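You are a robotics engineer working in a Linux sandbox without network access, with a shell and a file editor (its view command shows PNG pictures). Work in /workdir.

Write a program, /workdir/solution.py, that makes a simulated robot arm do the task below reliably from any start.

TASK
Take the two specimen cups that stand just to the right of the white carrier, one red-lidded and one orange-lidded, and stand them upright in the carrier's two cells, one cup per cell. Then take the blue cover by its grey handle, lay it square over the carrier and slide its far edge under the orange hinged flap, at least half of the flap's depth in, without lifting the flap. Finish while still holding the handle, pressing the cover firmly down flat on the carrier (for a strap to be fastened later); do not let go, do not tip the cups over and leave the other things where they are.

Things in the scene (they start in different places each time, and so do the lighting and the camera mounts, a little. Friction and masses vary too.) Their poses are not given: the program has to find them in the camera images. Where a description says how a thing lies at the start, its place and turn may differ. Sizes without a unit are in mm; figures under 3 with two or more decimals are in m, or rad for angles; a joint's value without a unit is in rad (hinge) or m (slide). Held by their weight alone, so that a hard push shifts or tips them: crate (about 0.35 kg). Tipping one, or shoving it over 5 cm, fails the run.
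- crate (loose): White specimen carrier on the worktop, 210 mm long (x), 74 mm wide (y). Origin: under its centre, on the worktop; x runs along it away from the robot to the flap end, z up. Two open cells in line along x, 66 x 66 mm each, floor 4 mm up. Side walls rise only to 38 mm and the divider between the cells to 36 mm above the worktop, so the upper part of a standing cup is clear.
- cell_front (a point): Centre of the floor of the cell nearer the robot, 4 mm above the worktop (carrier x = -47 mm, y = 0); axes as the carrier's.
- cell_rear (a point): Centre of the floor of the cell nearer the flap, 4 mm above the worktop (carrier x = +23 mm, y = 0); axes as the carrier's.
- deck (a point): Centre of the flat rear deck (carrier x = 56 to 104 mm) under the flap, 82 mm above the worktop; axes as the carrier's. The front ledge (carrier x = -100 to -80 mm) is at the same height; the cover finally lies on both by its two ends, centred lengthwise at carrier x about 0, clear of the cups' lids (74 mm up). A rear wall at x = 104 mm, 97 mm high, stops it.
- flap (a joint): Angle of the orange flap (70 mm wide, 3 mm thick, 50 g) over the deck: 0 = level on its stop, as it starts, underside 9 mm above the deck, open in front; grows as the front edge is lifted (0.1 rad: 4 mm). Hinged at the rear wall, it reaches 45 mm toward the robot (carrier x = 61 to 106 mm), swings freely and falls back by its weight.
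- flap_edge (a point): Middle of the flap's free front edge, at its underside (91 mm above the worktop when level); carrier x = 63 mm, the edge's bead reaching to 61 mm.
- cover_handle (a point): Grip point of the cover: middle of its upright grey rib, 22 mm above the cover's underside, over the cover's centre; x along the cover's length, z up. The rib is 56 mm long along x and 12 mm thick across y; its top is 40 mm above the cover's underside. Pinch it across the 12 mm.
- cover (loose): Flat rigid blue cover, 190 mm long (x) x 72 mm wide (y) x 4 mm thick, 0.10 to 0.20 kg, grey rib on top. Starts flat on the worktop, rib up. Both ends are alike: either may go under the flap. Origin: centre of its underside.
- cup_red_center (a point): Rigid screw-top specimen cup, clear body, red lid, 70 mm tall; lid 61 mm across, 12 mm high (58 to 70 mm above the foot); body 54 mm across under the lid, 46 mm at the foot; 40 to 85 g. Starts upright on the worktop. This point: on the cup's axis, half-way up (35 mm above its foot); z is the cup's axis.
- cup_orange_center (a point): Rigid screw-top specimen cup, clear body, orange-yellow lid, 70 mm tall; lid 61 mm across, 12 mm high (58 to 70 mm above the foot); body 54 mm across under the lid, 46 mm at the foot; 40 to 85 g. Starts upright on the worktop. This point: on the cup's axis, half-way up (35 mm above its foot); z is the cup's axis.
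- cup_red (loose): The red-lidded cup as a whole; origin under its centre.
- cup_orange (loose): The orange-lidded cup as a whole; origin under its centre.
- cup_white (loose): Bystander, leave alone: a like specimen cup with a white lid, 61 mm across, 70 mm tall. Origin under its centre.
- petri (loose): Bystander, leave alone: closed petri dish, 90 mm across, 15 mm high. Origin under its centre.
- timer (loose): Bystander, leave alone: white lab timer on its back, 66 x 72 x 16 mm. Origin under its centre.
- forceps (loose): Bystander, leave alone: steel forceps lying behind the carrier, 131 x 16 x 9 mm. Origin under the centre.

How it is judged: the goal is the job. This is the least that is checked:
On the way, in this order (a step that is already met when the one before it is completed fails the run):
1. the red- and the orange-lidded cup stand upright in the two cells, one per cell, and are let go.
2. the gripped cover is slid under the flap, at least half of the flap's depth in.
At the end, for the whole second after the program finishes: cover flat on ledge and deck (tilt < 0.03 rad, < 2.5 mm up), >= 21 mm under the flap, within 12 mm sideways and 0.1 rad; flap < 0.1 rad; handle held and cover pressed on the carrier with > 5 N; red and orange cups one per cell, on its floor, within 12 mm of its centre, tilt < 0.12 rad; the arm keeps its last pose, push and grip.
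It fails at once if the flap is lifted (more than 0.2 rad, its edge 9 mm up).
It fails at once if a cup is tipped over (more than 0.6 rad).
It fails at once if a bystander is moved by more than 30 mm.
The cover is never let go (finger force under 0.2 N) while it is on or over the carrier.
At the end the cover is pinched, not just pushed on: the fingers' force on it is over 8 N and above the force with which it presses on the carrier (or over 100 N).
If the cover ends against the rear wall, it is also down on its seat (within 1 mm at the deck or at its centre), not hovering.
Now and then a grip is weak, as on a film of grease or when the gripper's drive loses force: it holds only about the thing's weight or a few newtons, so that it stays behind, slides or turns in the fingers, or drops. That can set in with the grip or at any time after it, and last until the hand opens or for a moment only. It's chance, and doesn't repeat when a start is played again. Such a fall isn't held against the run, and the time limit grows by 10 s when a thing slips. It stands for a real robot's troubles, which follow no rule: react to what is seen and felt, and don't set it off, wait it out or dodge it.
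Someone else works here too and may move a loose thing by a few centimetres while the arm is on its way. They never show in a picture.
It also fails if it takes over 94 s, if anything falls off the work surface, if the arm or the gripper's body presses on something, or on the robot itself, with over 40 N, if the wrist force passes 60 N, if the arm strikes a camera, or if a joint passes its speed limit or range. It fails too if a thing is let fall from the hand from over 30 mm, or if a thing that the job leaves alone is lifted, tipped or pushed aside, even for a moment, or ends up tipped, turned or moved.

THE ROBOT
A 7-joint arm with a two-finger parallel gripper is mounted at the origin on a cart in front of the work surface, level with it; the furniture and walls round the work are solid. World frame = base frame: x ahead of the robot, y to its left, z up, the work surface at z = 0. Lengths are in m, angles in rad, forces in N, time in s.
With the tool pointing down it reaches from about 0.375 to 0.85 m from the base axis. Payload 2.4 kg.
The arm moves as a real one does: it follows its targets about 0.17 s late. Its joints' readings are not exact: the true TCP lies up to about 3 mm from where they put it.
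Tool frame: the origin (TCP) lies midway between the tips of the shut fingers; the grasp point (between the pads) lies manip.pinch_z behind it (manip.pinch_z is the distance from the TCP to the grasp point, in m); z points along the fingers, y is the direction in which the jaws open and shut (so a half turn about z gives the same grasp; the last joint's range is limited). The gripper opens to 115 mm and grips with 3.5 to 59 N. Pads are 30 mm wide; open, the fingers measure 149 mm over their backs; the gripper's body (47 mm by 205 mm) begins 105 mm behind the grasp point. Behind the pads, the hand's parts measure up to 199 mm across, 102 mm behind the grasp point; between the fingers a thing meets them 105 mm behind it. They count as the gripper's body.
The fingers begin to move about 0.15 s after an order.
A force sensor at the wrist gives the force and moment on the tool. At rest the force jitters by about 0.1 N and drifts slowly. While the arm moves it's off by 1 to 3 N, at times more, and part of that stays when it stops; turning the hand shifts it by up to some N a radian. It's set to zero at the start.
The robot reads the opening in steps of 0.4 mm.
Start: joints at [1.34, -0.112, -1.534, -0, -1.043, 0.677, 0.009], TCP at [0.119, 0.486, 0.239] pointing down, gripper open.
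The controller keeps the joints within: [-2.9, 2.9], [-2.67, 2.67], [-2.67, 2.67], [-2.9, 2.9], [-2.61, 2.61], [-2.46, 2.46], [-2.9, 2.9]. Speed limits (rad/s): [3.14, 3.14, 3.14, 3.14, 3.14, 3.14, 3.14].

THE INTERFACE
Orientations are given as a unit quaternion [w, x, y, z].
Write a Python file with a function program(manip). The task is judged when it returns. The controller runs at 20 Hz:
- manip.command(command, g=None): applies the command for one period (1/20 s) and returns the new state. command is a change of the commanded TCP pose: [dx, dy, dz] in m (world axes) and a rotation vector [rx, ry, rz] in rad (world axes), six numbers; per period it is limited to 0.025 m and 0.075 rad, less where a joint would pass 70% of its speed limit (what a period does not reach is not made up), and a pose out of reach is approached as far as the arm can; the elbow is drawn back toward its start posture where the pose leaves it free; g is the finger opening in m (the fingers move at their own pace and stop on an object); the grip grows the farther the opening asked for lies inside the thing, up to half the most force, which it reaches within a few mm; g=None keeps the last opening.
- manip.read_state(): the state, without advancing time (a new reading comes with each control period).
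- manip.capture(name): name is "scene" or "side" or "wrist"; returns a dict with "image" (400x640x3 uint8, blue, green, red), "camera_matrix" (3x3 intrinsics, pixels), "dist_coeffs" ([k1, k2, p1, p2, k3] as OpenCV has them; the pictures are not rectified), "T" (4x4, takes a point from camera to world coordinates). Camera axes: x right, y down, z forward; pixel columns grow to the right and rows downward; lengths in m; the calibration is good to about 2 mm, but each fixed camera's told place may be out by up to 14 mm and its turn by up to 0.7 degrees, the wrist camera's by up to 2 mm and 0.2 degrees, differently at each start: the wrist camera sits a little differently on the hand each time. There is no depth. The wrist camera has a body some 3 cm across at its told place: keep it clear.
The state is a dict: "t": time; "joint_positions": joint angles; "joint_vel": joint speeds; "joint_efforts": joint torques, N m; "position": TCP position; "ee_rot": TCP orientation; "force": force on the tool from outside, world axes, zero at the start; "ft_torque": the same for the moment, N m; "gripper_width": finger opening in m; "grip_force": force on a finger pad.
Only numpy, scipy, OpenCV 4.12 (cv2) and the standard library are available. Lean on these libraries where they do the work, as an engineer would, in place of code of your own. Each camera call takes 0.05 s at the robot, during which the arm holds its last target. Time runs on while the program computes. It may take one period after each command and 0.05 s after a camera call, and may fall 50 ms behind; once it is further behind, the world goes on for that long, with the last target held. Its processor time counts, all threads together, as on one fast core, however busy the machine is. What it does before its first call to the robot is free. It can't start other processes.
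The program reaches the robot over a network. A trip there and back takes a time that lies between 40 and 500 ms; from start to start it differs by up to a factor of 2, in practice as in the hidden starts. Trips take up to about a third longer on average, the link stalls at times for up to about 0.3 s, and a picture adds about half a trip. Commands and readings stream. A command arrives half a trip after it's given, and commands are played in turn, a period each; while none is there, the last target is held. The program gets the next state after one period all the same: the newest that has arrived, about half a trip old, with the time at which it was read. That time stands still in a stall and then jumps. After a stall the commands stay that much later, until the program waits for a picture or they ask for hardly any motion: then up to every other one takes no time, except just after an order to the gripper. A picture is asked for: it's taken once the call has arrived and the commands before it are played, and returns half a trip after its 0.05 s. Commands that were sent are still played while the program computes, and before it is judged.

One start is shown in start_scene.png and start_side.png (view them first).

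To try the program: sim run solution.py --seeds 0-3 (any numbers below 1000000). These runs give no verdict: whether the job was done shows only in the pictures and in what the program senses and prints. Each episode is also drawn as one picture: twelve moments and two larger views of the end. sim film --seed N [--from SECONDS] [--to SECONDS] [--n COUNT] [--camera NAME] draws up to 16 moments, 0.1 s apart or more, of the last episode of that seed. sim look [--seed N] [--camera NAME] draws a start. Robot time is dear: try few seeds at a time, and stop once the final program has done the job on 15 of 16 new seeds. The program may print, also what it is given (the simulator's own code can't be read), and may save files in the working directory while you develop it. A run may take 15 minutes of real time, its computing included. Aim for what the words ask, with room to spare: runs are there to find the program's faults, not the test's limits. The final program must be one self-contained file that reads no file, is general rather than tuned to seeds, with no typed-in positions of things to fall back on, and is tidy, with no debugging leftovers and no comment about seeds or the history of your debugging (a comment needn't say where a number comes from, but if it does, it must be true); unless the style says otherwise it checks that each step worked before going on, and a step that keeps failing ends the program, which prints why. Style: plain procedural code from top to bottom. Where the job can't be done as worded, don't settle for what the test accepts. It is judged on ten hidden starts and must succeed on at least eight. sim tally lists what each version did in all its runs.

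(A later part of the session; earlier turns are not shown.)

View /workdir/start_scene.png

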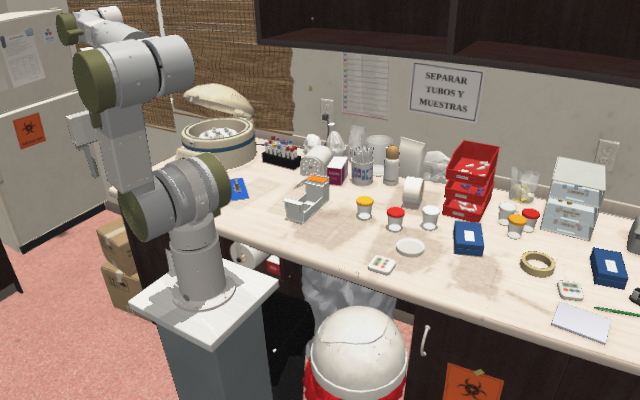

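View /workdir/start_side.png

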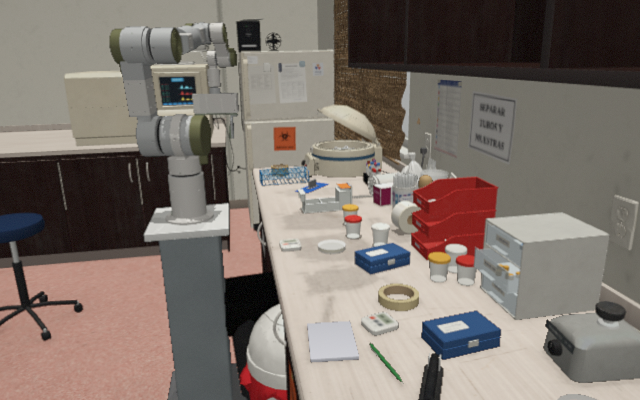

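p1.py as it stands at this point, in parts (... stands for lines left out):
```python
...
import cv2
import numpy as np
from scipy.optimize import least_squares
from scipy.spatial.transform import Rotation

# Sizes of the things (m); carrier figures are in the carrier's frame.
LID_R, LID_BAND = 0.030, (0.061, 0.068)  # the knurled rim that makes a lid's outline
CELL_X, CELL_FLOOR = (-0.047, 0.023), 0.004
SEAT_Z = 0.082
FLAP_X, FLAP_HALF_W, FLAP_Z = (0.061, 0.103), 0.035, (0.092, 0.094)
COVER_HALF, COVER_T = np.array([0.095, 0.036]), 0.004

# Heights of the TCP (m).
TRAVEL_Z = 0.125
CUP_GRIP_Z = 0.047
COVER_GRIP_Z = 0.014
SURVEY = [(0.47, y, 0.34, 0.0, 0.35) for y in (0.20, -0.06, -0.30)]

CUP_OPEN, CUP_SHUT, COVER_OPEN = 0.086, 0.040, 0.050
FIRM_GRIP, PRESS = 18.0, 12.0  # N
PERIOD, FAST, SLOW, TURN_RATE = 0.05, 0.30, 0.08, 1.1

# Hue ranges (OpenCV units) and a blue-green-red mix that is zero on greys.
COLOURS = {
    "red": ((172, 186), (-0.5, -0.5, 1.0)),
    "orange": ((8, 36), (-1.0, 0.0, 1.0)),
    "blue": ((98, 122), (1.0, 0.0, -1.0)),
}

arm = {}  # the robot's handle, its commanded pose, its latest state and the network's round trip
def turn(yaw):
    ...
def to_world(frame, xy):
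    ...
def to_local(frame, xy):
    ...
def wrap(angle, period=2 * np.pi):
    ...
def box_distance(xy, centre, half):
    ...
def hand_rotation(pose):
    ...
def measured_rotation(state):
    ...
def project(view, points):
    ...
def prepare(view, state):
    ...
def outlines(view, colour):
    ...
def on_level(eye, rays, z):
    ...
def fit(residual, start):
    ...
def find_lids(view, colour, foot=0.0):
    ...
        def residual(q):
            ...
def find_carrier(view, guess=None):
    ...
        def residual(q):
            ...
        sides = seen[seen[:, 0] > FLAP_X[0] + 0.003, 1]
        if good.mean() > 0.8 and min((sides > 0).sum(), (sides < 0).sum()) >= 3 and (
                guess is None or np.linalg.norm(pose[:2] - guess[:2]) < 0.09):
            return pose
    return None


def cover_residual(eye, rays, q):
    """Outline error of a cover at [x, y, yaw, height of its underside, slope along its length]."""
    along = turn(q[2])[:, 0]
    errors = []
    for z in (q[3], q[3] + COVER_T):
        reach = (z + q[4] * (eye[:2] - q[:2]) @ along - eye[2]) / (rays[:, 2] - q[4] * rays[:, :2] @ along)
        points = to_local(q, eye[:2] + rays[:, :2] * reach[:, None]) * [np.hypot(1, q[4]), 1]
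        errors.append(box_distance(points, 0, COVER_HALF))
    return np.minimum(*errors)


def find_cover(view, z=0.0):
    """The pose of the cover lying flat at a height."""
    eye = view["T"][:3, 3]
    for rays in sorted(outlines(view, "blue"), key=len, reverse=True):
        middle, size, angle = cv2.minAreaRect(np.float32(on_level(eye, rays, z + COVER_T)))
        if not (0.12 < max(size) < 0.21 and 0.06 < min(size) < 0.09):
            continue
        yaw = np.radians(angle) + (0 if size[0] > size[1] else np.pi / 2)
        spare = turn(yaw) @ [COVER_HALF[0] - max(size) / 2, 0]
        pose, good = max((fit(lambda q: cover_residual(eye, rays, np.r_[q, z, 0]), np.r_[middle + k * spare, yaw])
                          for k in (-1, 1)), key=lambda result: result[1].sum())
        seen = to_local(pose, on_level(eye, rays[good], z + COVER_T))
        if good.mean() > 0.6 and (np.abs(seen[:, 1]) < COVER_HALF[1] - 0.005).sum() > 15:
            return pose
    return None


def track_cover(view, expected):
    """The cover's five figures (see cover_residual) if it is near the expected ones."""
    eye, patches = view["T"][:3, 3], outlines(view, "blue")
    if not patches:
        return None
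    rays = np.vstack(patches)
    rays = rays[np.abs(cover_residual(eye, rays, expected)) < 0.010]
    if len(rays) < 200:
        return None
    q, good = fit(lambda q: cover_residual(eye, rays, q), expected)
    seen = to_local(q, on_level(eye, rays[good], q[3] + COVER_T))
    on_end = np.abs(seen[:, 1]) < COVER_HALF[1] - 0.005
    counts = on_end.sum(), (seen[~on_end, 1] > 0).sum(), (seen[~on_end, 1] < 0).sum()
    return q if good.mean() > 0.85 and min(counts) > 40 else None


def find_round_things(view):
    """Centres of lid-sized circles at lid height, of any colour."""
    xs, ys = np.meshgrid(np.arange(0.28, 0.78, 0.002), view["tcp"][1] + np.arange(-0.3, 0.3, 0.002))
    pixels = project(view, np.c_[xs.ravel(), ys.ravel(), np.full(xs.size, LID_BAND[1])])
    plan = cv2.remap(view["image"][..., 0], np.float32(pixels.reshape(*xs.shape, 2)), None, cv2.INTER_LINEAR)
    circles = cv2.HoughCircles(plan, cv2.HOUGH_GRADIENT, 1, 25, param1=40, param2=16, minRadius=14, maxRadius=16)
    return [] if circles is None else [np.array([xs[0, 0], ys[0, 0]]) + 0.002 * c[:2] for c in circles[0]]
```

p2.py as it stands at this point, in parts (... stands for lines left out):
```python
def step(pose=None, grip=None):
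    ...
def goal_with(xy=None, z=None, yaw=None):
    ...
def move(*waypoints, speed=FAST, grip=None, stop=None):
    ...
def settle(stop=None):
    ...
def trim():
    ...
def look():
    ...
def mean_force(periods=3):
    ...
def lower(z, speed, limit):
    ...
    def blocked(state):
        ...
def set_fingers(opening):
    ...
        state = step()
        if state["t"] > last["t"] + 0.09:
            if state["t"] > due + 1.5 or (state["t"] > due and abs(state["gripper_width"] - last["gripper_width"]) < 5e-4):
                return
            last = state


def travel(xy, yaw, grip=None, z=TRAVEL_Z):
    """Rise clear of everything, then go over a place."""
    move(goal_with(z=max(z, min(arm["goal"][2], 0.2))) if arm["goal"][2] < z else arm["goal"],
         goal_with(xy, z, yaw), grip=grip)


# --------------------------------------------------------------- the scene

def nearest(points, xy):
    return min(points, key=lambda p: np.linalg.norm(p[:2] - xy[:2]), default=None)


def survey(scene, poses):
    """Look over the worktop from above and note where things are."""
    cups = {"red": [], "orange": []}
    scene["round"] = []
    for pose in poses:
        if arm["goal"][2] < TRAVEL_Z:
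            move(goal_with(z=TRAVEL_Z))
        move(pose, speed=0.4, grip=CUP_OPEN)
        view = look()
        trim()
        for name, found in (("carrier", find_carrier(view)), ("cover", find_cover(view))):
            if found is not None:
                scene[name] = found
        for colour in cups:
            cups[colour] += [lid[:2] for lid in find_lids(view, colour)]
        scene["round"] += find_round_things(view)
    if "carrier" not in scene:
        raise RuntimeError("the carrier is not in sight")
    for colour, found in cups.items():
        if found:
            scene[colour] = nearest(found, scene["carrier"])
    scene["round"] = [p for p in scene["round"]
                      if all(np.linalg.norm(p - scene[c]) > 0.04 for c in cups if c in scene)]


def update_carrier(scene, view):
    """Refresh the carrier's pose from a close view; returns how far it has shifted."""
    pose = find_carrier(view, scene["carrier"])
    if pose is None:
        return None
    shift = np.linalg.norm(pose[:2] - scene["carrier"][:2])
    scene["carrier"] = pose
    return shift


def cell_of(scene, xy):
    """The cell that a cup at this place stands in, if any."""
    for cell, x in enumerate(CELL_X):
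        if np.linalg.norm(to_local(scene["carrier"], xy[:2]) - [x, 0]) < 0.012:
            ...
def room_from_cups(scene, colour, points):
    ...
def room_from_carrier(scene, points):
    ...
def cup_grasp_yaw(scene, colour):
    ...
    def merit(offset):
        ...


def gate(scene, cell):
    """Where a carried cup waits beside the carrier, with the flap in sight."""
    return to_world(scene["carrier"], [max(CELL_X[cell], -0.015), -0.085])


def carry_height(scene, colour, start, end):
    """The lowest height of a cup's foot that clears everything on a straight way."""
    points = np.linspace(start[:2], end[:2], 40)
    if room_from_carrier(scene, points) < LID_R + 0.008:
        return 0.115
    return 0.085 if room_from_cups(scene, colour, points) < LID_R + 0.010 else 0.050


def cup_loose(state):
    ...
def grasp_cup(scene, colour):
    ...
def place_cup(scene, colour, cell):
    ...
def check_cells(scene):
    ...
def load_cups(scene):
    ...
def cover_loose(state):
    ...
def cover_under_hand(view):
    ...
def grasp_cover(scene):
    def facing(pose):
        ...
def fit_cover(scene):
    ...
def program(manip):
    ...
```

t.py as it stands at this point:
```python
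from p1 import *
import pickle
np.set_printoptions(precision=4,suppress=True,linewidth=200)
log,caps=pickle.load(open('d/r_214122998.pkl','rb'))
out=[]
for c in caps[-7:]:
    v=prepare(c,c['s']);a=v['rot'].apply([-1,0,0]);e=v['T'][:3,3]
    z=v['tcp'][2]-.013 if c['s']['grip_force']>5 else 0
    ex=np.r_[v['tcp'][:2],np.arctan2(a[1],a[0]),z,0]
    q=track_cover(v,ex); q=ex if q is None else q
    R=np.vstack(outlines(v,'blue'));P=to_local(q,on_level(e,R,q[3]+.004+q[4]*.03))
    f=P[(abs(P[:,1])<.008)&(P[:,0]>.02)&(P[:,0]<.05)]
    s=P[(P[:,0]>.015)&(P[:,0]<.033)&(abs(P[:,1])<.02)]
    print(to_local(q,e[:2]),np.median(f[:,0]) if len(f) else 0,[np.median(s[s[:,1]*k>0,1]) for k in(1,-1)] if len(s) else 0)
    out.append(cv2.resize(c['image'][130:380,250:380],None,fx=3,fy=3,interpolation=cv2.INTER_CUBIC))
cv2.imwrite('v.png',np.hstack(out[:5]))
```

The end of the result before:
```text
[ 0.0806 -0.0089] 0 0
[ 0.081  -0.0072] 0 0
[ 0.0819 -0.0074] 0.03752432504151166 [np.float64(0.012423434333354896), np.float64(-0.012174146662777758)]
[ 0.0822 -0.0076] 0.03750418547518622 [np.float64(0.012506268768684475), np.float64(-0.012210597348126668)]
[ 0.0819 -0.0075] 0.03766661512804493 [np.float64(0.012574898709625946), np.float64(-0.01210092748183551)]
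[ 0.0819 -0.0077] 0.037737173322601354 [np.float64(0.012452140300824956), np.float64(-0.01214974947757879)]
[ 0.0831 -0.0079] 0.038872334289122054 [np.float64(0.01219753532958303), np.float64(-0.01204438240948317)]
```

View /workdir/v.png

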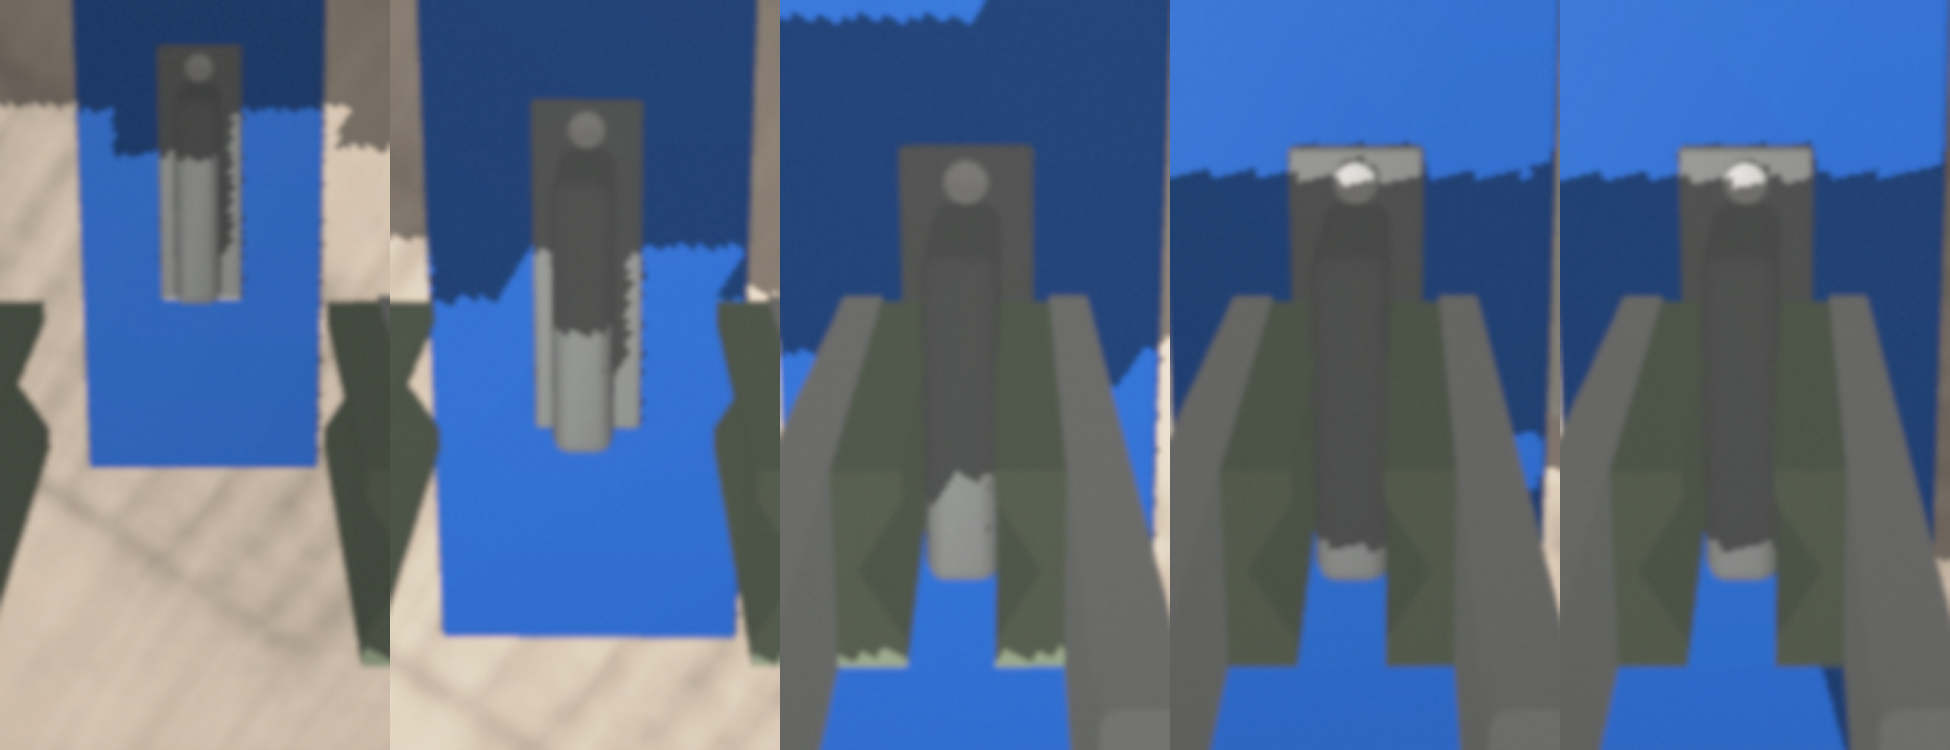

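```bash
cd /workdir; python3 - <<'E'
s=open('p1.py').read()
a=s.index('def cover_residual');b=s.index('def find_round_things')
s=s[:a]+'''def cover_residual(eye, rays, q):
    """Outline error of a cover at q = [x, y, yaw, height of its underside, slope along its length]."""
    along = turn(q[2])[:, 0]
    faces = []
    for z in (q[3], q[3] + COVER_T):
        reach = (z + q[4] * (eye[:2] - q[:2]) @ along - eye[2]) / (rays[:, 2] - q[4] * rays[:, :2] @ along)
        faces.append(to_local(q, eye[:2] + rays[:, :2] * reach[:, None]) * [np.hypot(1, q[4]), 1])
    outer = np.minimum(*(box_distance(points, 0, COVER_HALF) for points in faces))
    inner = box_distance(faces[1], 0, HANDLE_BASE_HALF)
    return np.where(np.abs(outer) < np.abs(inner), outer, inner)


def cover_outlines(view, carrier):
    """The blue outlines, less the false edge where the flap hides the cover."""
    patches = outlines(view, "blue")
    for i, rays in enumerate(patches):
        x, y = to_local(carrier, on_level(view["T"][:3, 3], rays, FLAP_Z[0])).T
        patches[i] = rays[(x < FLAP_X[0] - 0.002) | (np.abs(y) > FLAP_HALF_W + 0.008)]
    return [rays for rays in patches if len(rays) >= 50]


def fit_cover(eye, rays, start, least_share):
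    """Fit the cover from a start; None unless both sides and a crosswise edge agree."""
    q, good = fit(lambda q: cover_residual(eye, rays, q), start)
    y = to_local(q, on_level(eye, rays[good], q[3] + COVER_T))[:, 1]
    counts = (y > 0.03).sum(), (y < -0.03).sum(), (np.abs(y) < 0.009).sum()
    sound = good.mean() > least_share and min(counts) >= 10 and -0.03 < q[3] < 0.16 and abs(q[4]) < 0.8
    return (q, good.mean()) if sound else (None, 0.0)


def on_worktop(q):
    return q[3] < 0.015 and abs(q[4]) < 0.1


def snap_to_worktop(eye, rays, q):
    """A cover that lies on the worktop is placed more exactly with its height and slope known."""
    if not on_worktop(q):
        return q
    return np.r_[fit(lambda p: cover_residual(eye, rays, np.r_[p, 0, 0]), q[:3])[0], 0, 0]


def find_cover(view, carrier):
    """The loose cover's q, whether it lies on the worktop or has fallen on the carrier."""
    eye = view["T"][:3, 3]
    for rays in sorted(cover_outlines(view, carrier), key=len, reverse=True):
        for z in (0.0, SEAT_Z, SEAT_Z / 2):
            middle, size, angle = cv2.minAreaRect(np.float32(on_level(eye, rays, z + COVER_T)))
            if not (0.12 < max(size) < 0.21 and 0.063 < min(size) < 0.085) or to_local(carrier, middle)[1] < -0.2:
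                continue
            yaw = np.radians(angle) + (0 if size[0] > size[1] else np.pi / 2)
            spare = turn(yaw) @ [COVER_HALF[0] - max(size) / 2, 0]
            q, _ = max((fit_cover(eye, rays, np.r_[middle + k * spare, yaw, z, 0], 0.65) for k in (-1, 1)),
                       key=lambda result: result[1])
            if q is not None:
                return snap_to_worktop(eye, rays, q)
    return None


def track_cover(view, carrier, expected, loose=False):
    """The cover's q, if it is within a centimetre or so of the expected one."""
    eye = view["T"][:3, 3]
    rays = np.vstack([np.zeros((0, 3)), *cover_outlines(view, carrier)])
    rays = rays[np.abs(cover_residual(eye, rays, expected)) < 0.012]
    q = fit_cover(eye, rays, expected, 0.7)[0] if len(rays) >= 200 else None
    return snap_to_worktop(eye, rays, q) if loose and q is not None else q


'''+s[b:]
s=s.replace("COVER_HALF, COVER_T = np.array([0.095, 0.036]), 0.004\n","COVER_HALF, COVER_T = (0.095, 0.036), 0.004\nHANDLE_BASE_HALF = (0.0375, 0.0123)  # the thin grey plate under the rib\n")
a=s.index('SURVEY =');b=s.index('# Hue ranges')
s=s[:a]+'''
# Hand poses for looking over the worktop; the spare ones show what the fingers hid.
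LEFT_VIEW, MIDDLE_VIEW, RIGHT_VIEW = [(0.47, y, 0.34, 0.0, 0.35) for y in (0.20, -0.06, -0.30)]
SPARE_VIEWS = [(0.45, y, 0.33, 0.0, -0.1) for y in (-0.30, -0.08, 0.18)]

# The cover's way in: its centre along the carrier, its height over the seat and the speed to get there.
COVER_STAGES = [(-0.043, 0.033, 0.2), (-0.043, 0.007, 0.035), (-0.0375, 0.0015, 0.015),
                (-0.025, None, 0.03), (0.0, None, 0.03)]

CUP_OPEN, CUP_SHUT, COVER_OPEN = 0.086, 0.040, 0.050  # finger openings
FIRM_GRIP, PRESS = 18.0, 13.0  # N
STIFFNESS = 5500.0  # of the arm when it presses down, N/m
PERIOD, TURN_RATE = 0.05, 1.1
FAST, SLOW, FEELING = 0.30, 0.08, 0.035  # m/s

'''+s[b:]
open('p1.py','w').write(s)

s=open('p2.py').read()
a=s.index('def travel');b=s.index('def update_carrier')
s=s[:a]+'''def travel(xy, yaw, grip=None, z=TRAVEL_Z):
    """Rise clear of everything, then go over a place."""
    if arm["goal"][2] < z:
        move(goal_with(z=z), grip=grip)
    move(goal_with(xy, z, yaw), grip=grip)


# --------------------------------------------------------------- the scene

def nearest(points, xy):
    return min(points, key=lambda p: np.linalg.norm(p[:2] - xy[:2]), default=None)


def survey(scene, views, wanted):
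    """Look over the worktop from above and note where things are; the wanted ones must turn up."""
    for name in wanted:
        scene.pop(name, None)
    if arm["goal"][2] < 0.16:
        move(goal_with(z=0.16), speed=0.2)
    cups, circles = {"red": [], "orange": []}, []
    for count, pose in enumerate(views + SPARE_VIEWS, 1):
        move(pose, speed=0.4, grip=CUP_OPEN)
        view = look()
        trim()
        scene["views"].append(view)
        carrier = find_carrier(view)
        if carrier is not None:
            scene["carrier"] = carrier
        circles += find_round_things(view)
        for colour, found in cups.items():
            found += [lid[:2] for lid in find_lids(view, colour) if np.linalg.norm(lid[:2]) < REACH]
            if found and "carrier" in scene:
                scene[colour] = nearest(found, scene["carrier"])
        while scene["views"] and "carrier" in scene:
            cover = find_cover(scene["views"].pop(), scene["carrier"]) if "cover" not in scene else scene["views"].clear()
            if cover is not None:
                scene["cover"] = cover
        if count >= len(views) and all(name in scene for name in wanted):
            scene["round"] = [p for p in circles
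                              if all(np.linalg.norm(p - scene[c]) > 0.04 for c in cups if c in scene)]
            return
    missing = ", ".join(name for name in wanted if name not in scene)
    raise RuntimeError(f"not to be seen, or not standing as it should: {missing}")


'''+s[b:]
s=s.replace('''        scene["views"].append(view)
''','').replace('''        while scene["views"] and "carrier" in scene:
            cover = find_cover(scene["views"].pop(), scene["carrier"]) if "cover" not in scene else scene["views"].clear()
''','''        if "cover" not in scene and "carrier" in scene:
            cover = find_cover(view, scene["carrier"])
''')
a=s.index('def carry_height')
s=s[:a]+'''def carry_height(scene, colour, start, end, margin=0.012):
    """The lowest height of a cup's foot that clears everything on a straight way."""
    points = np.linspace(start[:2], end[:2], 40)
    if room_from_carrier(scene, points) < CUP_BODY_R + margin:
        return OVER_FLAP
    return OVER_CUPS if room_from_cups(scene, colour, points) < CUP_BODY_R + margin else OVER_WALL


def cup_lost(state):
    return state["gripper_width"] < CUP_SHUT + 0.006


def cup_loose(state):
    return cup_lost(state) or state["grip_force"] < FIRM_GRIP


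def grasp_cup(scene, colour):
    """Close in on a cup, following it if it is moved, and grip its lid. Returns what went wrong, if anything."""
    travel(scene[colour], cup_grasp_yaw(scene, colour), CUP_OPEN)
    for _ in range(6):
        view = look()
        lid = nearest(find_lids(view, colour), scene[colour])
        if lid is None:
            return "the cup is not where it was"
        scene[colour] = lid[:2]
        update_carrier(scene, view)
        offset = np.linalg.norm(lid[:2] - view["tcp"][:2])
        if arm["goal"][2] < TRAVEL_Z - 0.01 and offset < 0.005:
            break
        if offset > 0.015:
            travel(lid, cup_grasp_yaw(scene, colour))
        else:
            move(goal_with(lid, LID_BAND[1] + 0.014), speed=0.15)
    else:
        return "the cup does not stay put"
    trim()
    move(goal_with(lid), speed=SLOW)
    if not lower(CUP_GRIP_Z, FEELING, 6.0):
        return "the fingers met something on the way down"
    set_fingers(CUP_SHUT)
    return "the grip is not firm" if cup_loose(arm["state"]) else None


def held_lid(view, colour):
    """The gripped cup's [x, y] and how far it has slid down in the fingers; None if it is gone."""
    foot = view["tcp"][2] - CUP_GRIP_Z
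    lid = nearest(find_lids(view, colour, foot), view["tcp"])
    sag = 0.0
    if lid is not None and foot - lid[2] > 0.005:
        sag = foot - lid[2]
        lid = nearest(find_lids(view, colour, foot - sag), view["tcp"])
    if lid is None or cup_lost(arm["state"]) or np.linalg.norm(lid[:2] - view["tcp"][:2]) > 0.02:
        return None
    return lid[:2], sag


def set_cup_down(scene, colour, home):
    """Stand a loosely held cup on the worktop: just here if there is room, else where it came from."""
    settle()
    here = arm["goal"][None, :2]
    beside_carrier = to_local(scene["carrier"], here[0])[1] < -0.075
    if not (beside_carrier and room_from_cups(scene, colour, here) > 0.06):
        move(goal_with(home), speed=0.15, stop=cup_lost)
        settle()
    if not cup_lost(arm["state"]):
        lower(CUP_GRIP_Z, FEELING, 4.0)


def place_cup(scene, colour, cell):
    """Carry the gripped cup in over the carrier's low side wall and stand it in a cell."""
    home = arm["goal"][:2]
    foot = carry_height(scene, colour, home, gate(scene, cell))
    if not (move(goal_with(z=CUP_GRIP_Z + foot), speed=0.15, stop=cup_loose)
            and move(goal_with(gate(scene, cell), yaw=scene["carrier"][2]), speed=0.2, stop=cup_loose)):
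        if not cup_lost(arm["state"]):
            set_cup_down(scene, colour, home)
        return "the grip gave way"
    # Aim a little off the cell's tall end wall, which the lid passes closely.
    spot = [CELL_X[cell] + (0.002, -0.002)[cell], 0]
    for _ in range(7):
        view = look()
        held = held_lid(view, colour)
        if held is None:
            return "the cup slipped out"
        xy, sag = held
        if update_carrier(scene, view) is None:
            if foot == OVER_FLAP:
                move(goal_with(to_world(scene["carrier"], [0.03, -0.04])), speed=0.15)
            foot = OVER_FLAP
            move(goal_with(z=CUP_GRIP_Z + foot + sag), speed=0.15)
            continue
        target = to_world(scene["carrier"], spot)
        shifted = arm["goal"][:2] + target - xy
        print("cup", target - xy, xy - view["tcp"][:2], sag, foot)
        if np.linalg.norm(target - xy) > 0.004:
            if np.linalg.norm(target - xy) > 0.05 and cup_loose(arm["state"]):
                set_cup_down(scene, colour, home)
                return "the grip gave way"
            foot = max(foot, carry_height(scene, colour, xy, target, 0.003))
            if CUP_GRIP_Z + foot + sag > arm["goal"][2] + 0.002:
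                move(goal_with(z=CUP_GRIP_Z + foot + sag), speed=0.15)
            move(goal_with(shifted, yaw=scene["carrier"][2]), speed=0.15, stop=cup_lost)
            continue
        move(goal_with(shifted), speed=SLOW)
        floor = CUP_GRIP_Z + CELL_FLOOR + sag
        if foot > OVER_CUPS:
            move(goal_with(z=floor + OVER_WALL), speed=SLOW)
            settle()
        if lower(floor + 0.004, FEELING, 5.0):
            lower(floor - 0.002, 0.012, 2.5)
        if arm["goal"][2] < floor + 0.014 or cup_lost(arm["state"]):
            set_fingers(CUP_OPEN)
            return None
        move(goal_with(z=CUP_GRIP_Z + foot + sag), speed=SLOW)
    move(goal_with(z=CUP_GRIP_Z + OVER_FLAP), goal_with(home, CUP_GRIP_Z + OVER_FLAP), speed=0.15)
    set_cup_down(scene, colour, home)
    return "the cup would not go into the cell"


def cups_seated(scene, colours):
    """Look into the carrier from above: do these cups all stand on the floors of its cells?"""
    travel(to_world(scene["carrier"], [0, 0]), scene["carrier"][2])
    view = look()
    update_carrier(scene, view)
    for colour in colours:
        lid = nearest(find_lids(view, colour, CELL_FLOOR), scene["carrier"])
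        print("cell", colour, lid is not None and (to_local(scene["carrier"], lid[:2]), lid[2]))
        if lid is None or cell_of(scene, lid) is None or lid[2] > CELL_FLOOR + 0.015:
            return False
        scene[colour] = lid[:2]
    return True


def load_cups(scene):
    """Move the cups one by one until both are seen standing in the cells."""
    for _ in range(7):
        cells = {colour: cell_of(scene, scene[colour]) for colour in ("red", "orange")}
        seated = [colour for colour in cells if cells[colour] is not None]
        waiting = [colour for colour in cells if cells[colour] is None]
        trouble = None
        if waiting:
            cell = 1 if 0 in cells.values() else 0
            way_in = gate(scene, cell)
            colour = min(waiting, key=lambda c: (carry_height(scene, c, scene[c], way_in),
                                                 np.linalg.norm(scene[c] - way_in)))
            trouble = grasp_cup(scene, colour) or place_cup(scene, colour, cell)
            seated.append(colour)
        if not trouble and not cups_seated(scene, seated):
            trouble = "a cup does not stand in its cell"
        if trouble:
            print(f"{arm['state']['t']:.0f} s: {trouble}; looking again")
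            set_fingers(CUP_OPEN)
            survey(scene, [MIDDLE_VIEW, RIGHT_VIEW], ["carrier", "red", "orange"])
        elif len(seated) == 2:
            return
    raise RuntimeError("the cups could not be stood in the cells")


# --------------------------------------------------------------- the cover

def cover_lost(state):
    return state["gripper_width"] < 0.005


def cover_loose(state):
    return cover_lost(state) or state["grip_force"] < FIRM_GRIP


def facing(q, yaw):
    """The same cover, described from the end that points nearer the given yaw."""
    turned = yaw + wrap(q[2] - yaw, np.pi)
    return np.r_[q[:2], turned, q[3], q[4] * np.cos(turned - q[2])]


def held_cover(scene, view):
    """The gripped cover's q, less the height and slope errors the camera showed on the worktop."""
    q = track_cover(view, scene["carrier"], np.r_[view["tcp"][:2], arm["goal"][3], view["tcp"][2] - COVER_GRIP_Z, 0])
    return None if q is None else q - scene["cover_bias"]


def grasp_cover(scene):
    """Close in on the cover, following it if it is moved, and pinch its rib."""
    q = facing(scene["cover"], scene["carrier"][2])
    for _ in range(4):
        travel(q, q[2], COVER_OPEN, min(q[3] + 0.14, 0.17))
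        found = find_cover(look(), scene["carrier"])
        if found is None:
            return "the cover is not where it was"
        q = facing(found, q[2])
        move(goal_with(q, yaw=q[2]), goal_with(q, q[3] + (0.055 if on_worktop(q) else 0.075), q[2]), speed=0.2)
        view = look()
        found = track_cover(view, scene["carrier"], q, loose=True)
        if found is not None and np.linalg.norm(found[:2] - q[:2]) < 0.008:
            q = found
            break
    else:
        return "the cover does not stay put"
    trim()
    move(goal_with(q, yaw=q[2]), speed=SLOW)
    if not lower(q[3] + COVER_GRIP_Z + 0.015 * abs(q[4]), FEELING, 6.0) and arm["goal"][2] > q[3] + 0.028:
        return "the fingers met something on the way down"
    set_fingers(0.0)
    if on_worktop(q):
        scene["cover_home"] = arm["goal"].copy()
        seen = track_cover(look(), scene["carrier"], q)
        if seen is None:
            return "the cover is not in the fingers as planned"
        scene["cover_bias"] = np.r_[0, 0, 0, seen[3:]]
        print("bias", seen[3:])
    return "the grip is not firm" if cover_loose(arm["state"]) else None


def lift_cover(scene):
    """Raise the cover over everything, first drawing it out from under the flap if it is there."""
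    for _ in range(3):
        x, y = to_local(scene["carrier"], arm["goal"][:2])
        if abs(y) > 0.07 or arm["goal"][2] > COVER_GRIP_Z + OVER_FLAP - 0.01 or cover_lost(arm["state"]):
            break
        view = look()
        update_carrier(scene, view)
        q = held_cover(scene, view)
        x = to_local(scene["carrier"], view["tcp"][:2] if q is None else q[:2])[0]
        if x < COVER_STAGES[0][0] + 0.005:
            break
        back = turn(scene["carrier"][2]) @ [COVER_STAGES[0][0] - x, 0]
        move(goal_with(arm["goal"][:2] + back, arm["goal"][2] + 0.001), speed=FEELING)
        settle()
    else:
        raise RuntimeError("the cover does not come out from under the flap")
    move(goal_with(z=COVER_GRIP_Z + OVER_FLAP), speed=0.15)


def put_cover_back(scene):
    """Return the cover to its place on the worktop and let go there, never over the carrier."""
    settle()
    home = scene.get("cover_home")
    if home is not None and arm["state"]["gripper_width"] < 0.03 and not cover_lost(arm["state"]):
        if np.linalg.norm(arm["goal"][:2] - home[:2]) > 0.01:
            lift_cover(scene)
            move(goal_with(home, yaw=home[3]), speed=0.2, stop=cover_lost)
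        if not cover_lost(arm["state"]):
            move(goal_with(z=min(arm["goal"][2], 0.07)), speed=0.15)
            settle()
            lower(COVER_GRIP_Z, FEELING, 6.0)
    set_fingers(COVER_OPEN)


def slide_cover_in(scene):
    """Bring the cover over the carrier and in under the flap, checking each stage with the camera."""
    lift_cover(scene)
    beside = goal_with(to_world(scene["carrier"], [-0.02, 0.09]), yaw=scene["carrier"][2])
    if cover_loose(arm["state"]) or not move(beside, speed=0.25, stop=cover_loose):
        return "the grip gave way"
    stage = 0
    for _ in range(14):
        view = look()
        shift = update_carrier(scene, view)
        q = held_cover(scene, view)
        if cover_loose(arm["state"]):
            return "the grip gave way"
        if q is None or abs(q[4]) > 0.035 or abs(view["tcp"][2] - COVER_GRIP_Z - q[3]) > 0.010:
            return "the cover has moved in the fingers"
        if shift is None and stage == 0:
            move(goal_with(to_world(scene["carrier"], [0.02, 0.12]), COVER_GRIP_Z + OVER_FLAP + 0.02), speed=0.15)
            continue
        if stage > 0 and (shift is None or shift > 0.004):
            lift_cover(scene)
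            stage = 0
            continue
        carrier = scene["carrier"]
        gap = q[3] + q[4] * COVER_HALF[0] - SEAT_Z  # under the leading edge
        x, y = to_local(carrier, q[:2])
        print("cover", stage, np.r_[x, y, q[2] - carrier[2], gap, q[4]], shift, arm["state"]["force"])
        want_x, want_gap, speed = COVER_STAGES[stage]
        slack = 0.004 if stage == 0 else 0.002
        if (abs(x - want_x) < slack and abs(y) < 0.004 and abs(q[2] - carrier[2]) < 0.02
                and (want_gap is None or abs(gap - want_gap) < 0.7 * slack)):
            stage += 1
            if stage == len(COVER_STAGES):
                return None
            want_x, want_gap, speed = COVER_STAGES[stage]
        free = arm["state"]["force"]

        def upset(state):
            return cover_loose(state) or np.linalg.norm(state["force"] - free) > 10.0

        target = goal_with(arm["goal"][:2] + to_world(carrier, [want_x, 0]) - q[:2],
                           arm["goal"][2] + (0 if want_gap is None else want_gap - gap),
                           arm["goal"][3] + carrier[2] - q[2])
        if not move(target, speed=speed, stop=upset) and not cover_loose(arm["state"]):
            lift_cover(scene)
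            stage = 0
    return "the cover would not go under the flap"


def press_cover(scene):
    """Press in small steps up to the wanted force, then check the grip, the force and the cover's seat."""
    free = mean_force()[2]
    for _ in range(16):
        force = mean_force()[2] - free
        print("press", arm["goal"][2], arm["state"]["position"][2], force)
        if cover_loose(arm["state"]):
            return "the grip gave way"
        if PRESS - 2 < force < PRESS + 8:
            view = look()
            update_carrier(scene, view)
            q = held_cover(scene, view)
            if q is None:
                return "the cover has moved in the fingers"
            x, y = to_local(scene["carrier"], q[:2])
            print("end", x, y, q[2] - scene["carrier"][2], q[3:], arm["state"]["force"][2] - free)
            if (max(abs(x), abs(y)) > 0.007 or abs(q[2] - scene["carrier"][2]) > 0.05
                    or abs(q[3] - SEAT_Z) > 0.004 or abs(q[4]) > 0.03):
                return "the cover is not on its seat"
            if PRESS - 3 < mean_force()[2] - free < PRESS + 9 and not cover_loose(arm["state"]):
                return None
        elif arm["state"]["position"][2] < SEAT_Z:
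            break
        else:
            move(goal_with(z=arm["goal"][2] - np.clip((PRESS + 1 - force) / STIFFNESS, -0.002, 0.002)), speed=SLOW)
            settle()
    return "the pressing force is not reached"


def close_carrier(scene):
    for _ in range(4):
        trouble = grasp_cover(scene) or slide_cover_in(scene) or press_cover(scene)
        if not trouble:
            return
        print(f"{arm['state']['t']:.0f} s: {trouble}; taking the cover afresh")
        put_cover_back(scene)
        survey(scene, [LEFT_VIEW], ["cover"])
    raise RuntimeError("the cover could not be fitted")


def program(manip):
    before = manip.read_state()["t"]
    manip.capture("wrist")
    state = manip.read_state()
    ahead = measured_rotation(state).apply([-1, 0, 0])
    arm.update(manip=manip, state=state, trip=np.clip(state["t"] - before - 0.05, 0.08, 0.6),
               goal=np.r_[state["position"], np.arctan2(ahead[1], ahead[0]), 0.0])
    scene = {"cover_bias": np.zeros(5)}
    try:
        survey(scene, [LEFT_VIEW, MIDDLE_VIEW, RIGHT_VIEW], ["carrier", "red", "orange", "cover"])
        print(scene)
        load_cups(scene)
        close_carrier(scene)
        print("Done: the cups are in their cells and the cover is pressed down under the flap.")
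    except RuntimeError as reason:
        print(f"Stopped: {reason}.")
'''
open('p2.py','w').write(s)
s=open('p1.py').read()
s=s.replace("CELL_X, CELL_FLOOR","CUP_BODY_R = 0.027\nCELL_X, CELL_FLOOR").replace("COVER_GRIP_Z = 0.014\n","COVER_GRIP_Z = 0.014\nOVER_WALL, OVER_CUPS, OVER_FLAP = 0.050, 0.085, 0.115  # carrying heights, at the load's underside\nREACH = 0.85\n")
open('p1.py','w').write(s)
E
cat > t.py <<'E'
exec(open('p1.py').read()+open('p2.py').read())
import pickle,time
np.set_printoptions(precision=4,suppress=True,linewidth=200)
log,caps=pickle.load(open('d/r_214122998.pkl','rb'))
car=np.array([.6004,-.0844,-.2468])
for c in caps[1:]:
    v=prepare(c,c['s']);a=v['rot'].apply([-1,0,0]);t=time.time()
    ex=np.r_[v['tcp'][:2],np.arctan2(a[1],a[0]),v['tcp'][2]-.013,0]
    q=track_cover(v,car,ex)
    print(c['s']['t'],find_cover(v,car),None if q is None else q-ex,round(time.time()-t,2))
E
python3 t.py; cat p1.py p2.py rec.py > dev.py; sim run dev.py --seeds 9
```

```text
2.2417 [0.5382 0.1936 2.1189 0.     0.    ] None 0.08
3.975 [0.539  0.1966 2.1145 0.     0.    ] None 0.05
5.6167 None None 0.01
7.4167 None None 0.0
8.5417 None None 0.0
12.6917 None None 0.0
14.125 None None 0.0
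19.0333 None None 0.0
20.425 None None 0.0
21.5833 None None 0.0
26.1833 None None 0.0
27.5917 None None 0.0
32.3667 None None 0.0
34.3 [0.54   0.1954 2.1187 0.     0.    ] None 0.06
35.6083 [0.5408 0.1952 2.1209 0.     0.    ] [ 0.0002 -0.0012 -0.0026 -0.0462 -0.0149] 0.05
38.35 None [ 0.0004 -0.0007 -0.0011 -0.003  -0.0088] 0.02
41.0417 [ 0.6022  0.0083  2.8956  0.1117 -0.0042] [ 0.0004 -0.0001  0.0004 -0.0037  0.0042] 0.06
42.625 [ 0.5619 -0.0748  2.894   0.1122  0.0016] [ 0.0005 -0.0002  0.001  -0.0034 -0.0018] 0.06
43.775 None [ 0.0005 -0.0002  0.0001 -0.0026 -0.0102] 0.02
48.3833 None [ 0.0007 -0.0002  0.002  -0.003  -0.0027] 0.01
seed 9: ran (60.84 s, 0.05 s of it while the program computed)
  peaks (forces smoothed over 0.04 s; joint_speed as a share of its limit): {'wrist_N': 9.93, 'joint_speed': 0.4}; upsets: ['cup_red was moved 22 mm at 7.0 s']
  printed:
    {'cover_bias': array([0., 0., 0., 0., 0.]), 'carrier': array([0.5755, 0.0058, 0.1321]), 'cover': array([0.5754, 0.2241, 1.6257, 0.    , 0.    ]), 'red': array([ 0.6348, -0.324 ]), 'orange': array([ 0.3275, -0.3699]), 'round': [array([ 0.615 , -0.4126])]}
    cup [-0.0433  0.0773] [-0.0004 -0.0004] 0.0 0.05
    cup [-0.0002 -0.0007] [-0.0004 -0.0005] 0.0 0.05
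    cell red (array([-0.0444,  0.0004]), np.float64(0.0008233091335418786))
    cup [-0.0123  0.0845] [-0.0004 -0.0006] 0.0 0.05
    cup [-0.0009 -0.0002] [-0.0004 -0.0007] 0.0 0.05
    cell red (array([-0.0443,  0.0004]), np.float64(0.0014598640398280735))
    cell orange (array([0.0216, 0.0006]), np.float64(0.001535674623395433))
    bias [-0.0031 -0.0034]
    cover 0 [-0.0193  0.0903 -0.0056  0.0339  0.0026] 0.0007172973932781876 [-0.6033 -0.5501 -2.2956]
    cover 0 [-0.0439  0.0001  0.0046  0.032  -0.0006] 0.0009152718658306671 [-0.5015 -0.443  -2.3983]
    cover 1 [-0.0431 -0.0006  0.0008  0.0073  0.    ] 0.00011994447940672987 [-0.556  -0.495  -2.3641]
    cover 2 [-0.0378 -0.0005 -0.0012  0.0012 -0.0004] 4.1861816189069385e-05 [-0.6807 -0.2852 -2.3183]
    cover 3 [-0.0247  0.0006  0.0005  0.0011 -0.0013] 0.000317079123367585 [-0.663  -0.7088 -2.5007]
    cover 4 [-0.     -0.0002 -0.0007  0.0008 -0.005 ] 7.464070374168699e-05 [-0.7529 -0.621  -2.484 ]
    press 0.09730745349828998 0.09651667800918967 0.06773979005103437
    press 0.09530745349828998 0.09569282045994257 1.239194836774136
    press 0.09330745349828998 0.09505993301035803 12.128670102177871
    end 0.001038820680919384 -0.00032498191217615277 0.0008625968296374631 [ 0.0818 -0.0114] 12.060785632807857
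    Done: the cups are in their cells and the cover is pressed down under the flap.
    d/r_214415969.pkl trip 0.08
seed 9 drawn, picture: /workdir/pics/film_4_9.png
1 run
```

View /workdir/pics/film_4_9.png

```bash
cd /workdir; sim run dev.py --seeds 10-13
```

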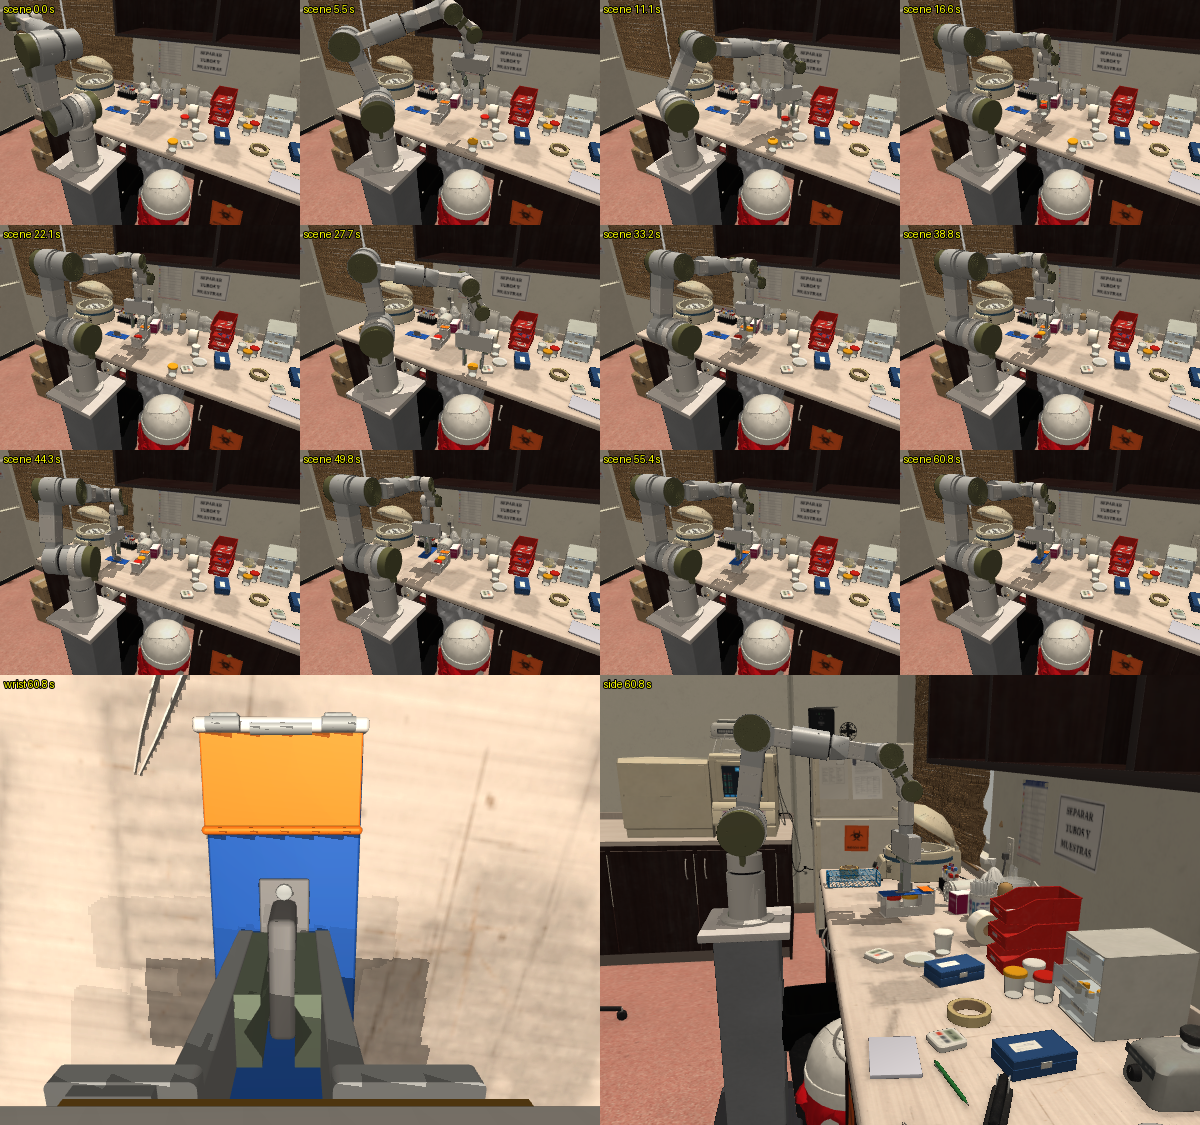

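```text
seed 10: ran (57.05 s, 0.08 s of it while the program computed)
  peaks (forces smoothed over 0.04 s; joint_speed as a share of its limit): {'wrist_N': 14.14, 'joint_speed': 0.4}
  printed:
    {'cover_bias': array([0., 0., 0., 0., 0.]), 'carrier': array([ 0.4967,  0.0603, -0.178 ]), 'cover': array([0.47  , 0.2597, 2.6896, 0.    , 0.    ]), 'red': array([ 0.4122, -0.2907]), 'orange': array([ 0.6254, -0.3179]), 'round': [array([ 0.609 , -0.4626])]}
    cup [-0.0116  0.0883] [0.0006 0.0015] 0.0 0.05
    cup [-0.0013  0.0001] [0.001  0.0016] 0.0 0.05
    cell red (array([-0.0457,  0.0005]), np.float64(0.0018069540513378838))
    cup [0.0136 0.0831] [0.0006 0.0015] 0.0 0.05
    cup [-0.0001 -0.0004] [0.0004 0.0015] 0.0 0.05
    cell red (array([-0.0458,  0.0008]), np.float64(0.0019968007074965366))
    cell orange (array([0.0209, 0.0013]), np.float64(-0.00021680071415367019))
    bias [-0.0046 -0.0096]
    cover 0 [-0.0196  0.0916  0.0023  0.0342  0.0084] 0.0006426904757432055 [-0.1701 -0.1409 -1.6532]
    cover 0 [-0.043   0.0007 -0.0021  0.0322  0.0116] 0.0005308806035829173 [-0.0047  0.0991 -1.9592]
    cover 1 [-0.0429 -0.0007 -0.0015  0.0075  0.0105] 0.00023333145162946316 [ 0.0677 -0.1384 -1.8583]
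    cover 2 [-0.0378 -0.0002  0.001   0.0009  0.0097] 0.00023510954403243995 [-0.1202 -0.0795 -2.117 ]
    cover 3 [-0.0249  0.0001 -0.0034  0.0016  0.016 ] 7.993796854362508e-05 [-0.172  -0.0292 -1.9871]
    cover 4 [-0.0002 -0.0003  0.0016  0.0021  0.0189] 0.00035065356554188874 [-0.0858  0.0839 -1.8997]
    press 0.09667370896090463 0.09609196972791294 0.051150094189186035
    press 0.09467370896090463 0.09536676412616858 0.6290980731804707
    press 0.09267370896090463 0.09519122123553009 15.313292424775499
    end 0.0007893731838915859 0.00014272108613374454 4.5125129524342666e-05 [0.0813 0.0212] 15.542773608794775
    Done: the cups are in their cells and the cover is pressed down under the flap.
    d/r_214494882.pkl trip 0.08
seed 11: ran (68.37 s, 0.06 s of it while the program computed)
  peaks (forces smoothed over 0.04 s; joint_speed as a share of its limit): {'wrist_N': 12.65, 'joint_speed': 0.4}
  printed:
    {'cover_bias': array([0., 0., 0., 0., 0.]), 'carrier': array([ 0.4859,  0.0957, -0.2419]), 'cover': array([0.5746, 0.2818, 0.7554, 0.    , 0.    ]), 'red': array([ 0.3732, -0.3092]), 'orange': array([ 0.5588, -0.3878]), 'round': [array([ 0.633 , -0.4586])]}
    cup [-0.0614  0.0601] [ 0.001  -0.0003] 0.0 0.115
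    cup [-0.0009 -0.0006] [ 0.0012 -0.0002] 0.0 0.115
    cell red (array([-0.0458,  0.0004]), np.float64(0.0018573198737909863))
    cup [0.001  0.0408] [0.0001 0.0001] 0.0 0.115
    cup [-0.0004 -0.    ] [ 0.0001 -0.0003] 0.0 0.115
    cell red (array([-0.0458, -0.0002]), np.float64(0.0019912438869844114))
    cell orange (array([ 0.0206, -0.0003]), np.float64(-0.0004410254977670914))
    bias [-0.0046 -0.0072]
    cover 0 [-0.0187  0.09    0.0001  0.0342  0.0026] 0.0008140927318879766 [-0.6529  0.2592 -2.0142]
    cover 0 [-0.0438 -0.     -0.0009  0.032   0.0002] 0.0005342706955084183 [-0.2783 -0.1212 -2.1781]
    cover 1 [-0.0431 -0.0003 -0.0006  0.0074  0.0004] 0.00018150227921766377 [-0.438   0.0261 -2.1134]
    cover 2 [-0.0377  0.      0.0002  0.0012  0.0009] 0.0004013338650950918 [-0.6738  0.0708 -1.9591]
    cover 3 [-0.0252 -0.0004 -0.0006  0.0012 -0.0008] 0.00031876221759223643 [-0.3734  0.1486 -2.0755]
    cover 4 [-0.0003  0.0002  0.0013  0.001  -0.001 ] 0.00026715550052663136 [-0.5423  0.0566 -1.9825]
    press 0.09688389846876531 0.09609736086968973 -0.03576308022407382
    press 0.09488389846876531 0.09522035345256014 0.1632965704722087
    press 0.09288389846876531 0.09495088932203334 14.690101754180606
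    end 0.0006754075094556144 8.416088331617477e-05 -0.0005123856639090985 [ 0.0822 -0.0023] 14.749024936963899
    Done: the cups are in their cells and the cover is pressed down under the flap.
    d/r_214507016.pkl trip 0.0833
seed 12: ran (57.3 s, 0.33 s of it while the program computed)
  peaks (forces smoothed over 0.04 s; joint_speed as a share of its limit): {'wrist_N': 10.96, 'joint_speed': 0.4}
  printed:
    {'cover_bias': array([0., 0., 0., 0., 0.]), 'carrier': array([ 0.5563,  0.0571, -0.1678]), 'cover': array([0.3887, 0.2527, 0.5121, 0.    , 0.    ]), 'red': array([ 0.44  , -0.2949]), 'orange': array([ 0.5633, -0.3454]), 'round': [array([ 0.587 , -0.4629])]}
    cup [-0.0141  0.0868] [0.0006 0.0005] 0.0 0.05
    cup [-0.0011 -0.0011] [0.0008 0.0005] 0.0 0.05
    cell red (array([-0.0452,  0.0008]), np.float64(0.002865017939451737))
    cup [0.0128 0.0847] [0.0004 0.0007] 0.0 0.05
    cup [-0.0008 -0.0007] [0.0006 0.0005] 0.0 0.05
    cell red (array([-0.0453,  0.0005]), np.float64(0.0027600099063670733))
    cell orange (array([0.0212, 0.0009]), np.float64(0.001525817463942959))
    bias [-0.0025 -0.0091]
    cover 0 [-0.0196  0.0913 -0.0043  0.0335  0.0056] 0.000831682827751548 [-0.5357  0.249  -1.2632]
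    cover 0 [-0.0428 -0.0003  0.0023  0.0325  0.0058] 0.000737444085100484 [-0.4892  0.1216 -1.4011]
    cover 1 [-0.0433 -0.0004 -0.0011  0.0073  0.0025] 0.00031044711779529646 [-0.1466  0.2339 -1.1567]
    cover 2 [-0.0379  0.0003 -0.0011  0.001   0.0013] 0.0001181464807164505 [-0.4245  0.1249 -1.4263]
    cover 3 [-0.0247  0.     -0.001   0.0011  0.001 ] 0.0002315201504191478 [-0.4571  0.071  -1.4432]
    cover 4 [-0.0001 -0.0001 -0.0007  0.0011  0.0019] 0.00011243327601876817 [-0.3227  0.064  -1.3781]
    press 0.09728279023369724 0.09677140068100262 -0.08993874224316745
    press 0.09528279023369723 0.09581861167511464 -0.05372353044893163
    press 0.09328279023369723 0.09551834738051809 11.804551882552161
    end 0.0010316099194901198 3.989847182498316e-06 0.000920770157929407 [0.0816 0.0047] 12.049345389930975
    Done: the cups are in their cells and the cover is pressed down under the flap.
    d/r_214499267.pkl trip 0.08
seed 13: ran (58.88 s, 0.07 s of it while the program computed)
  peaks (forces smoothed over 0.04 s; joint_speed as a share of its limit): {'wrist_N': 14.62, 'joint_speed': 0.4}; upsets: ['cup_red was moved 32 mm at 6.7 s']
  printed:
    {'cover_bias': array([0., 0., 0., 0., 0.]), 'carrier': array([ 0.4671,  0.051 , -0.124 ]), 'red': array([ 0.4682, -0.1578]), 'cover': array([0.3969, 0.3029, 0.589 , 0.    , 0.    ]), 'orange': array([ 0.4534, -0.2771]), 'round': [array([ 0.587 , -0.4346])]}
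    cup [-0.0191  0.0877] [ 0.0004 -0.0007] 0.0 0.05
    cup [-0.0007 -0.0007] [ 0.0004 -0.0007] 0.0 0.05
    cell red (array([-0.0455, -0.    ]), np.float64(0.003673302087010841))
    cup [0.0097 0.0863] [ 0.0001 -0.0007] 0.0 0.05
    cup [-0.0009 -0.0007] [ 0.0002 -0.0008] 0.0 0.05
    cell red (array([-0.0455, -0.0002]), np.float64(0.003718649588338935))
    cell orange (array([0.0208, 0.0005]), np.float64(0.0019252575782583935))
    bias [-0.0026 -0.0118]
    cover 0 [-0.0188  0.09   -0.0026  0.0346  0.0028] 0.0008314017106101279 [ 0.3772  0.0651 -1.8507]
    cover 0 [-0.0434  0.0002 -0.0029  0.0318  0.0107] 0.0005519860815885048 [ 0.3662  0.2636 -1.6476]
    cover 1 [-0.0431 -0.0005  0.0003  0.0073  0.0079] 0.00015442055371379433 [ 0.5772  0.2407 -1.7279]
    cover 2 [-0.0374  0.0003 -0.0014  0.0014  0.0082] 0.000471985244919024 [ 0.1519  0.231  -1.7278]
    cover 3 [-0.0255 -0.0003 -0.0004  0.0015  0.0093] 0.0001702429225948442 [ 0.3226  0.3061 -1.7834]
    cover 4 [ 0.     -0.0006  0.0018  0.0017  0.0104] 0.00037768601266885546 [ 0.1215  0.2489 -2.0113]
    press 0.09685222589308898 0.09629017466456272 -0.16304840201075366
    press 0.09485222589308898 0.09556847347281824 -0.03270669150257022
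    press 0.09285222589308897 0.09538091341137128 15.949892335506233
    end 0.000914715162983664 -0.00027407349865684797 0.0015200126896769417 [0.0818 0.0101] 16.18659105068909
    Done: the cups are in their cells and the cover is pressed down under the flap.
    d/r_214500076.pkl trip 0.08
seed 10 drawn, picture: /workdir/pics/film_8_10.png
seed 11 drawn, picture: /workdir/pics/film_8_11.png
seed 12 drawn, picture: /workdir/pics/film_8_12.png
seed 13 drawn, picture: /workdir/pics/film_8_13.png
4 run
```

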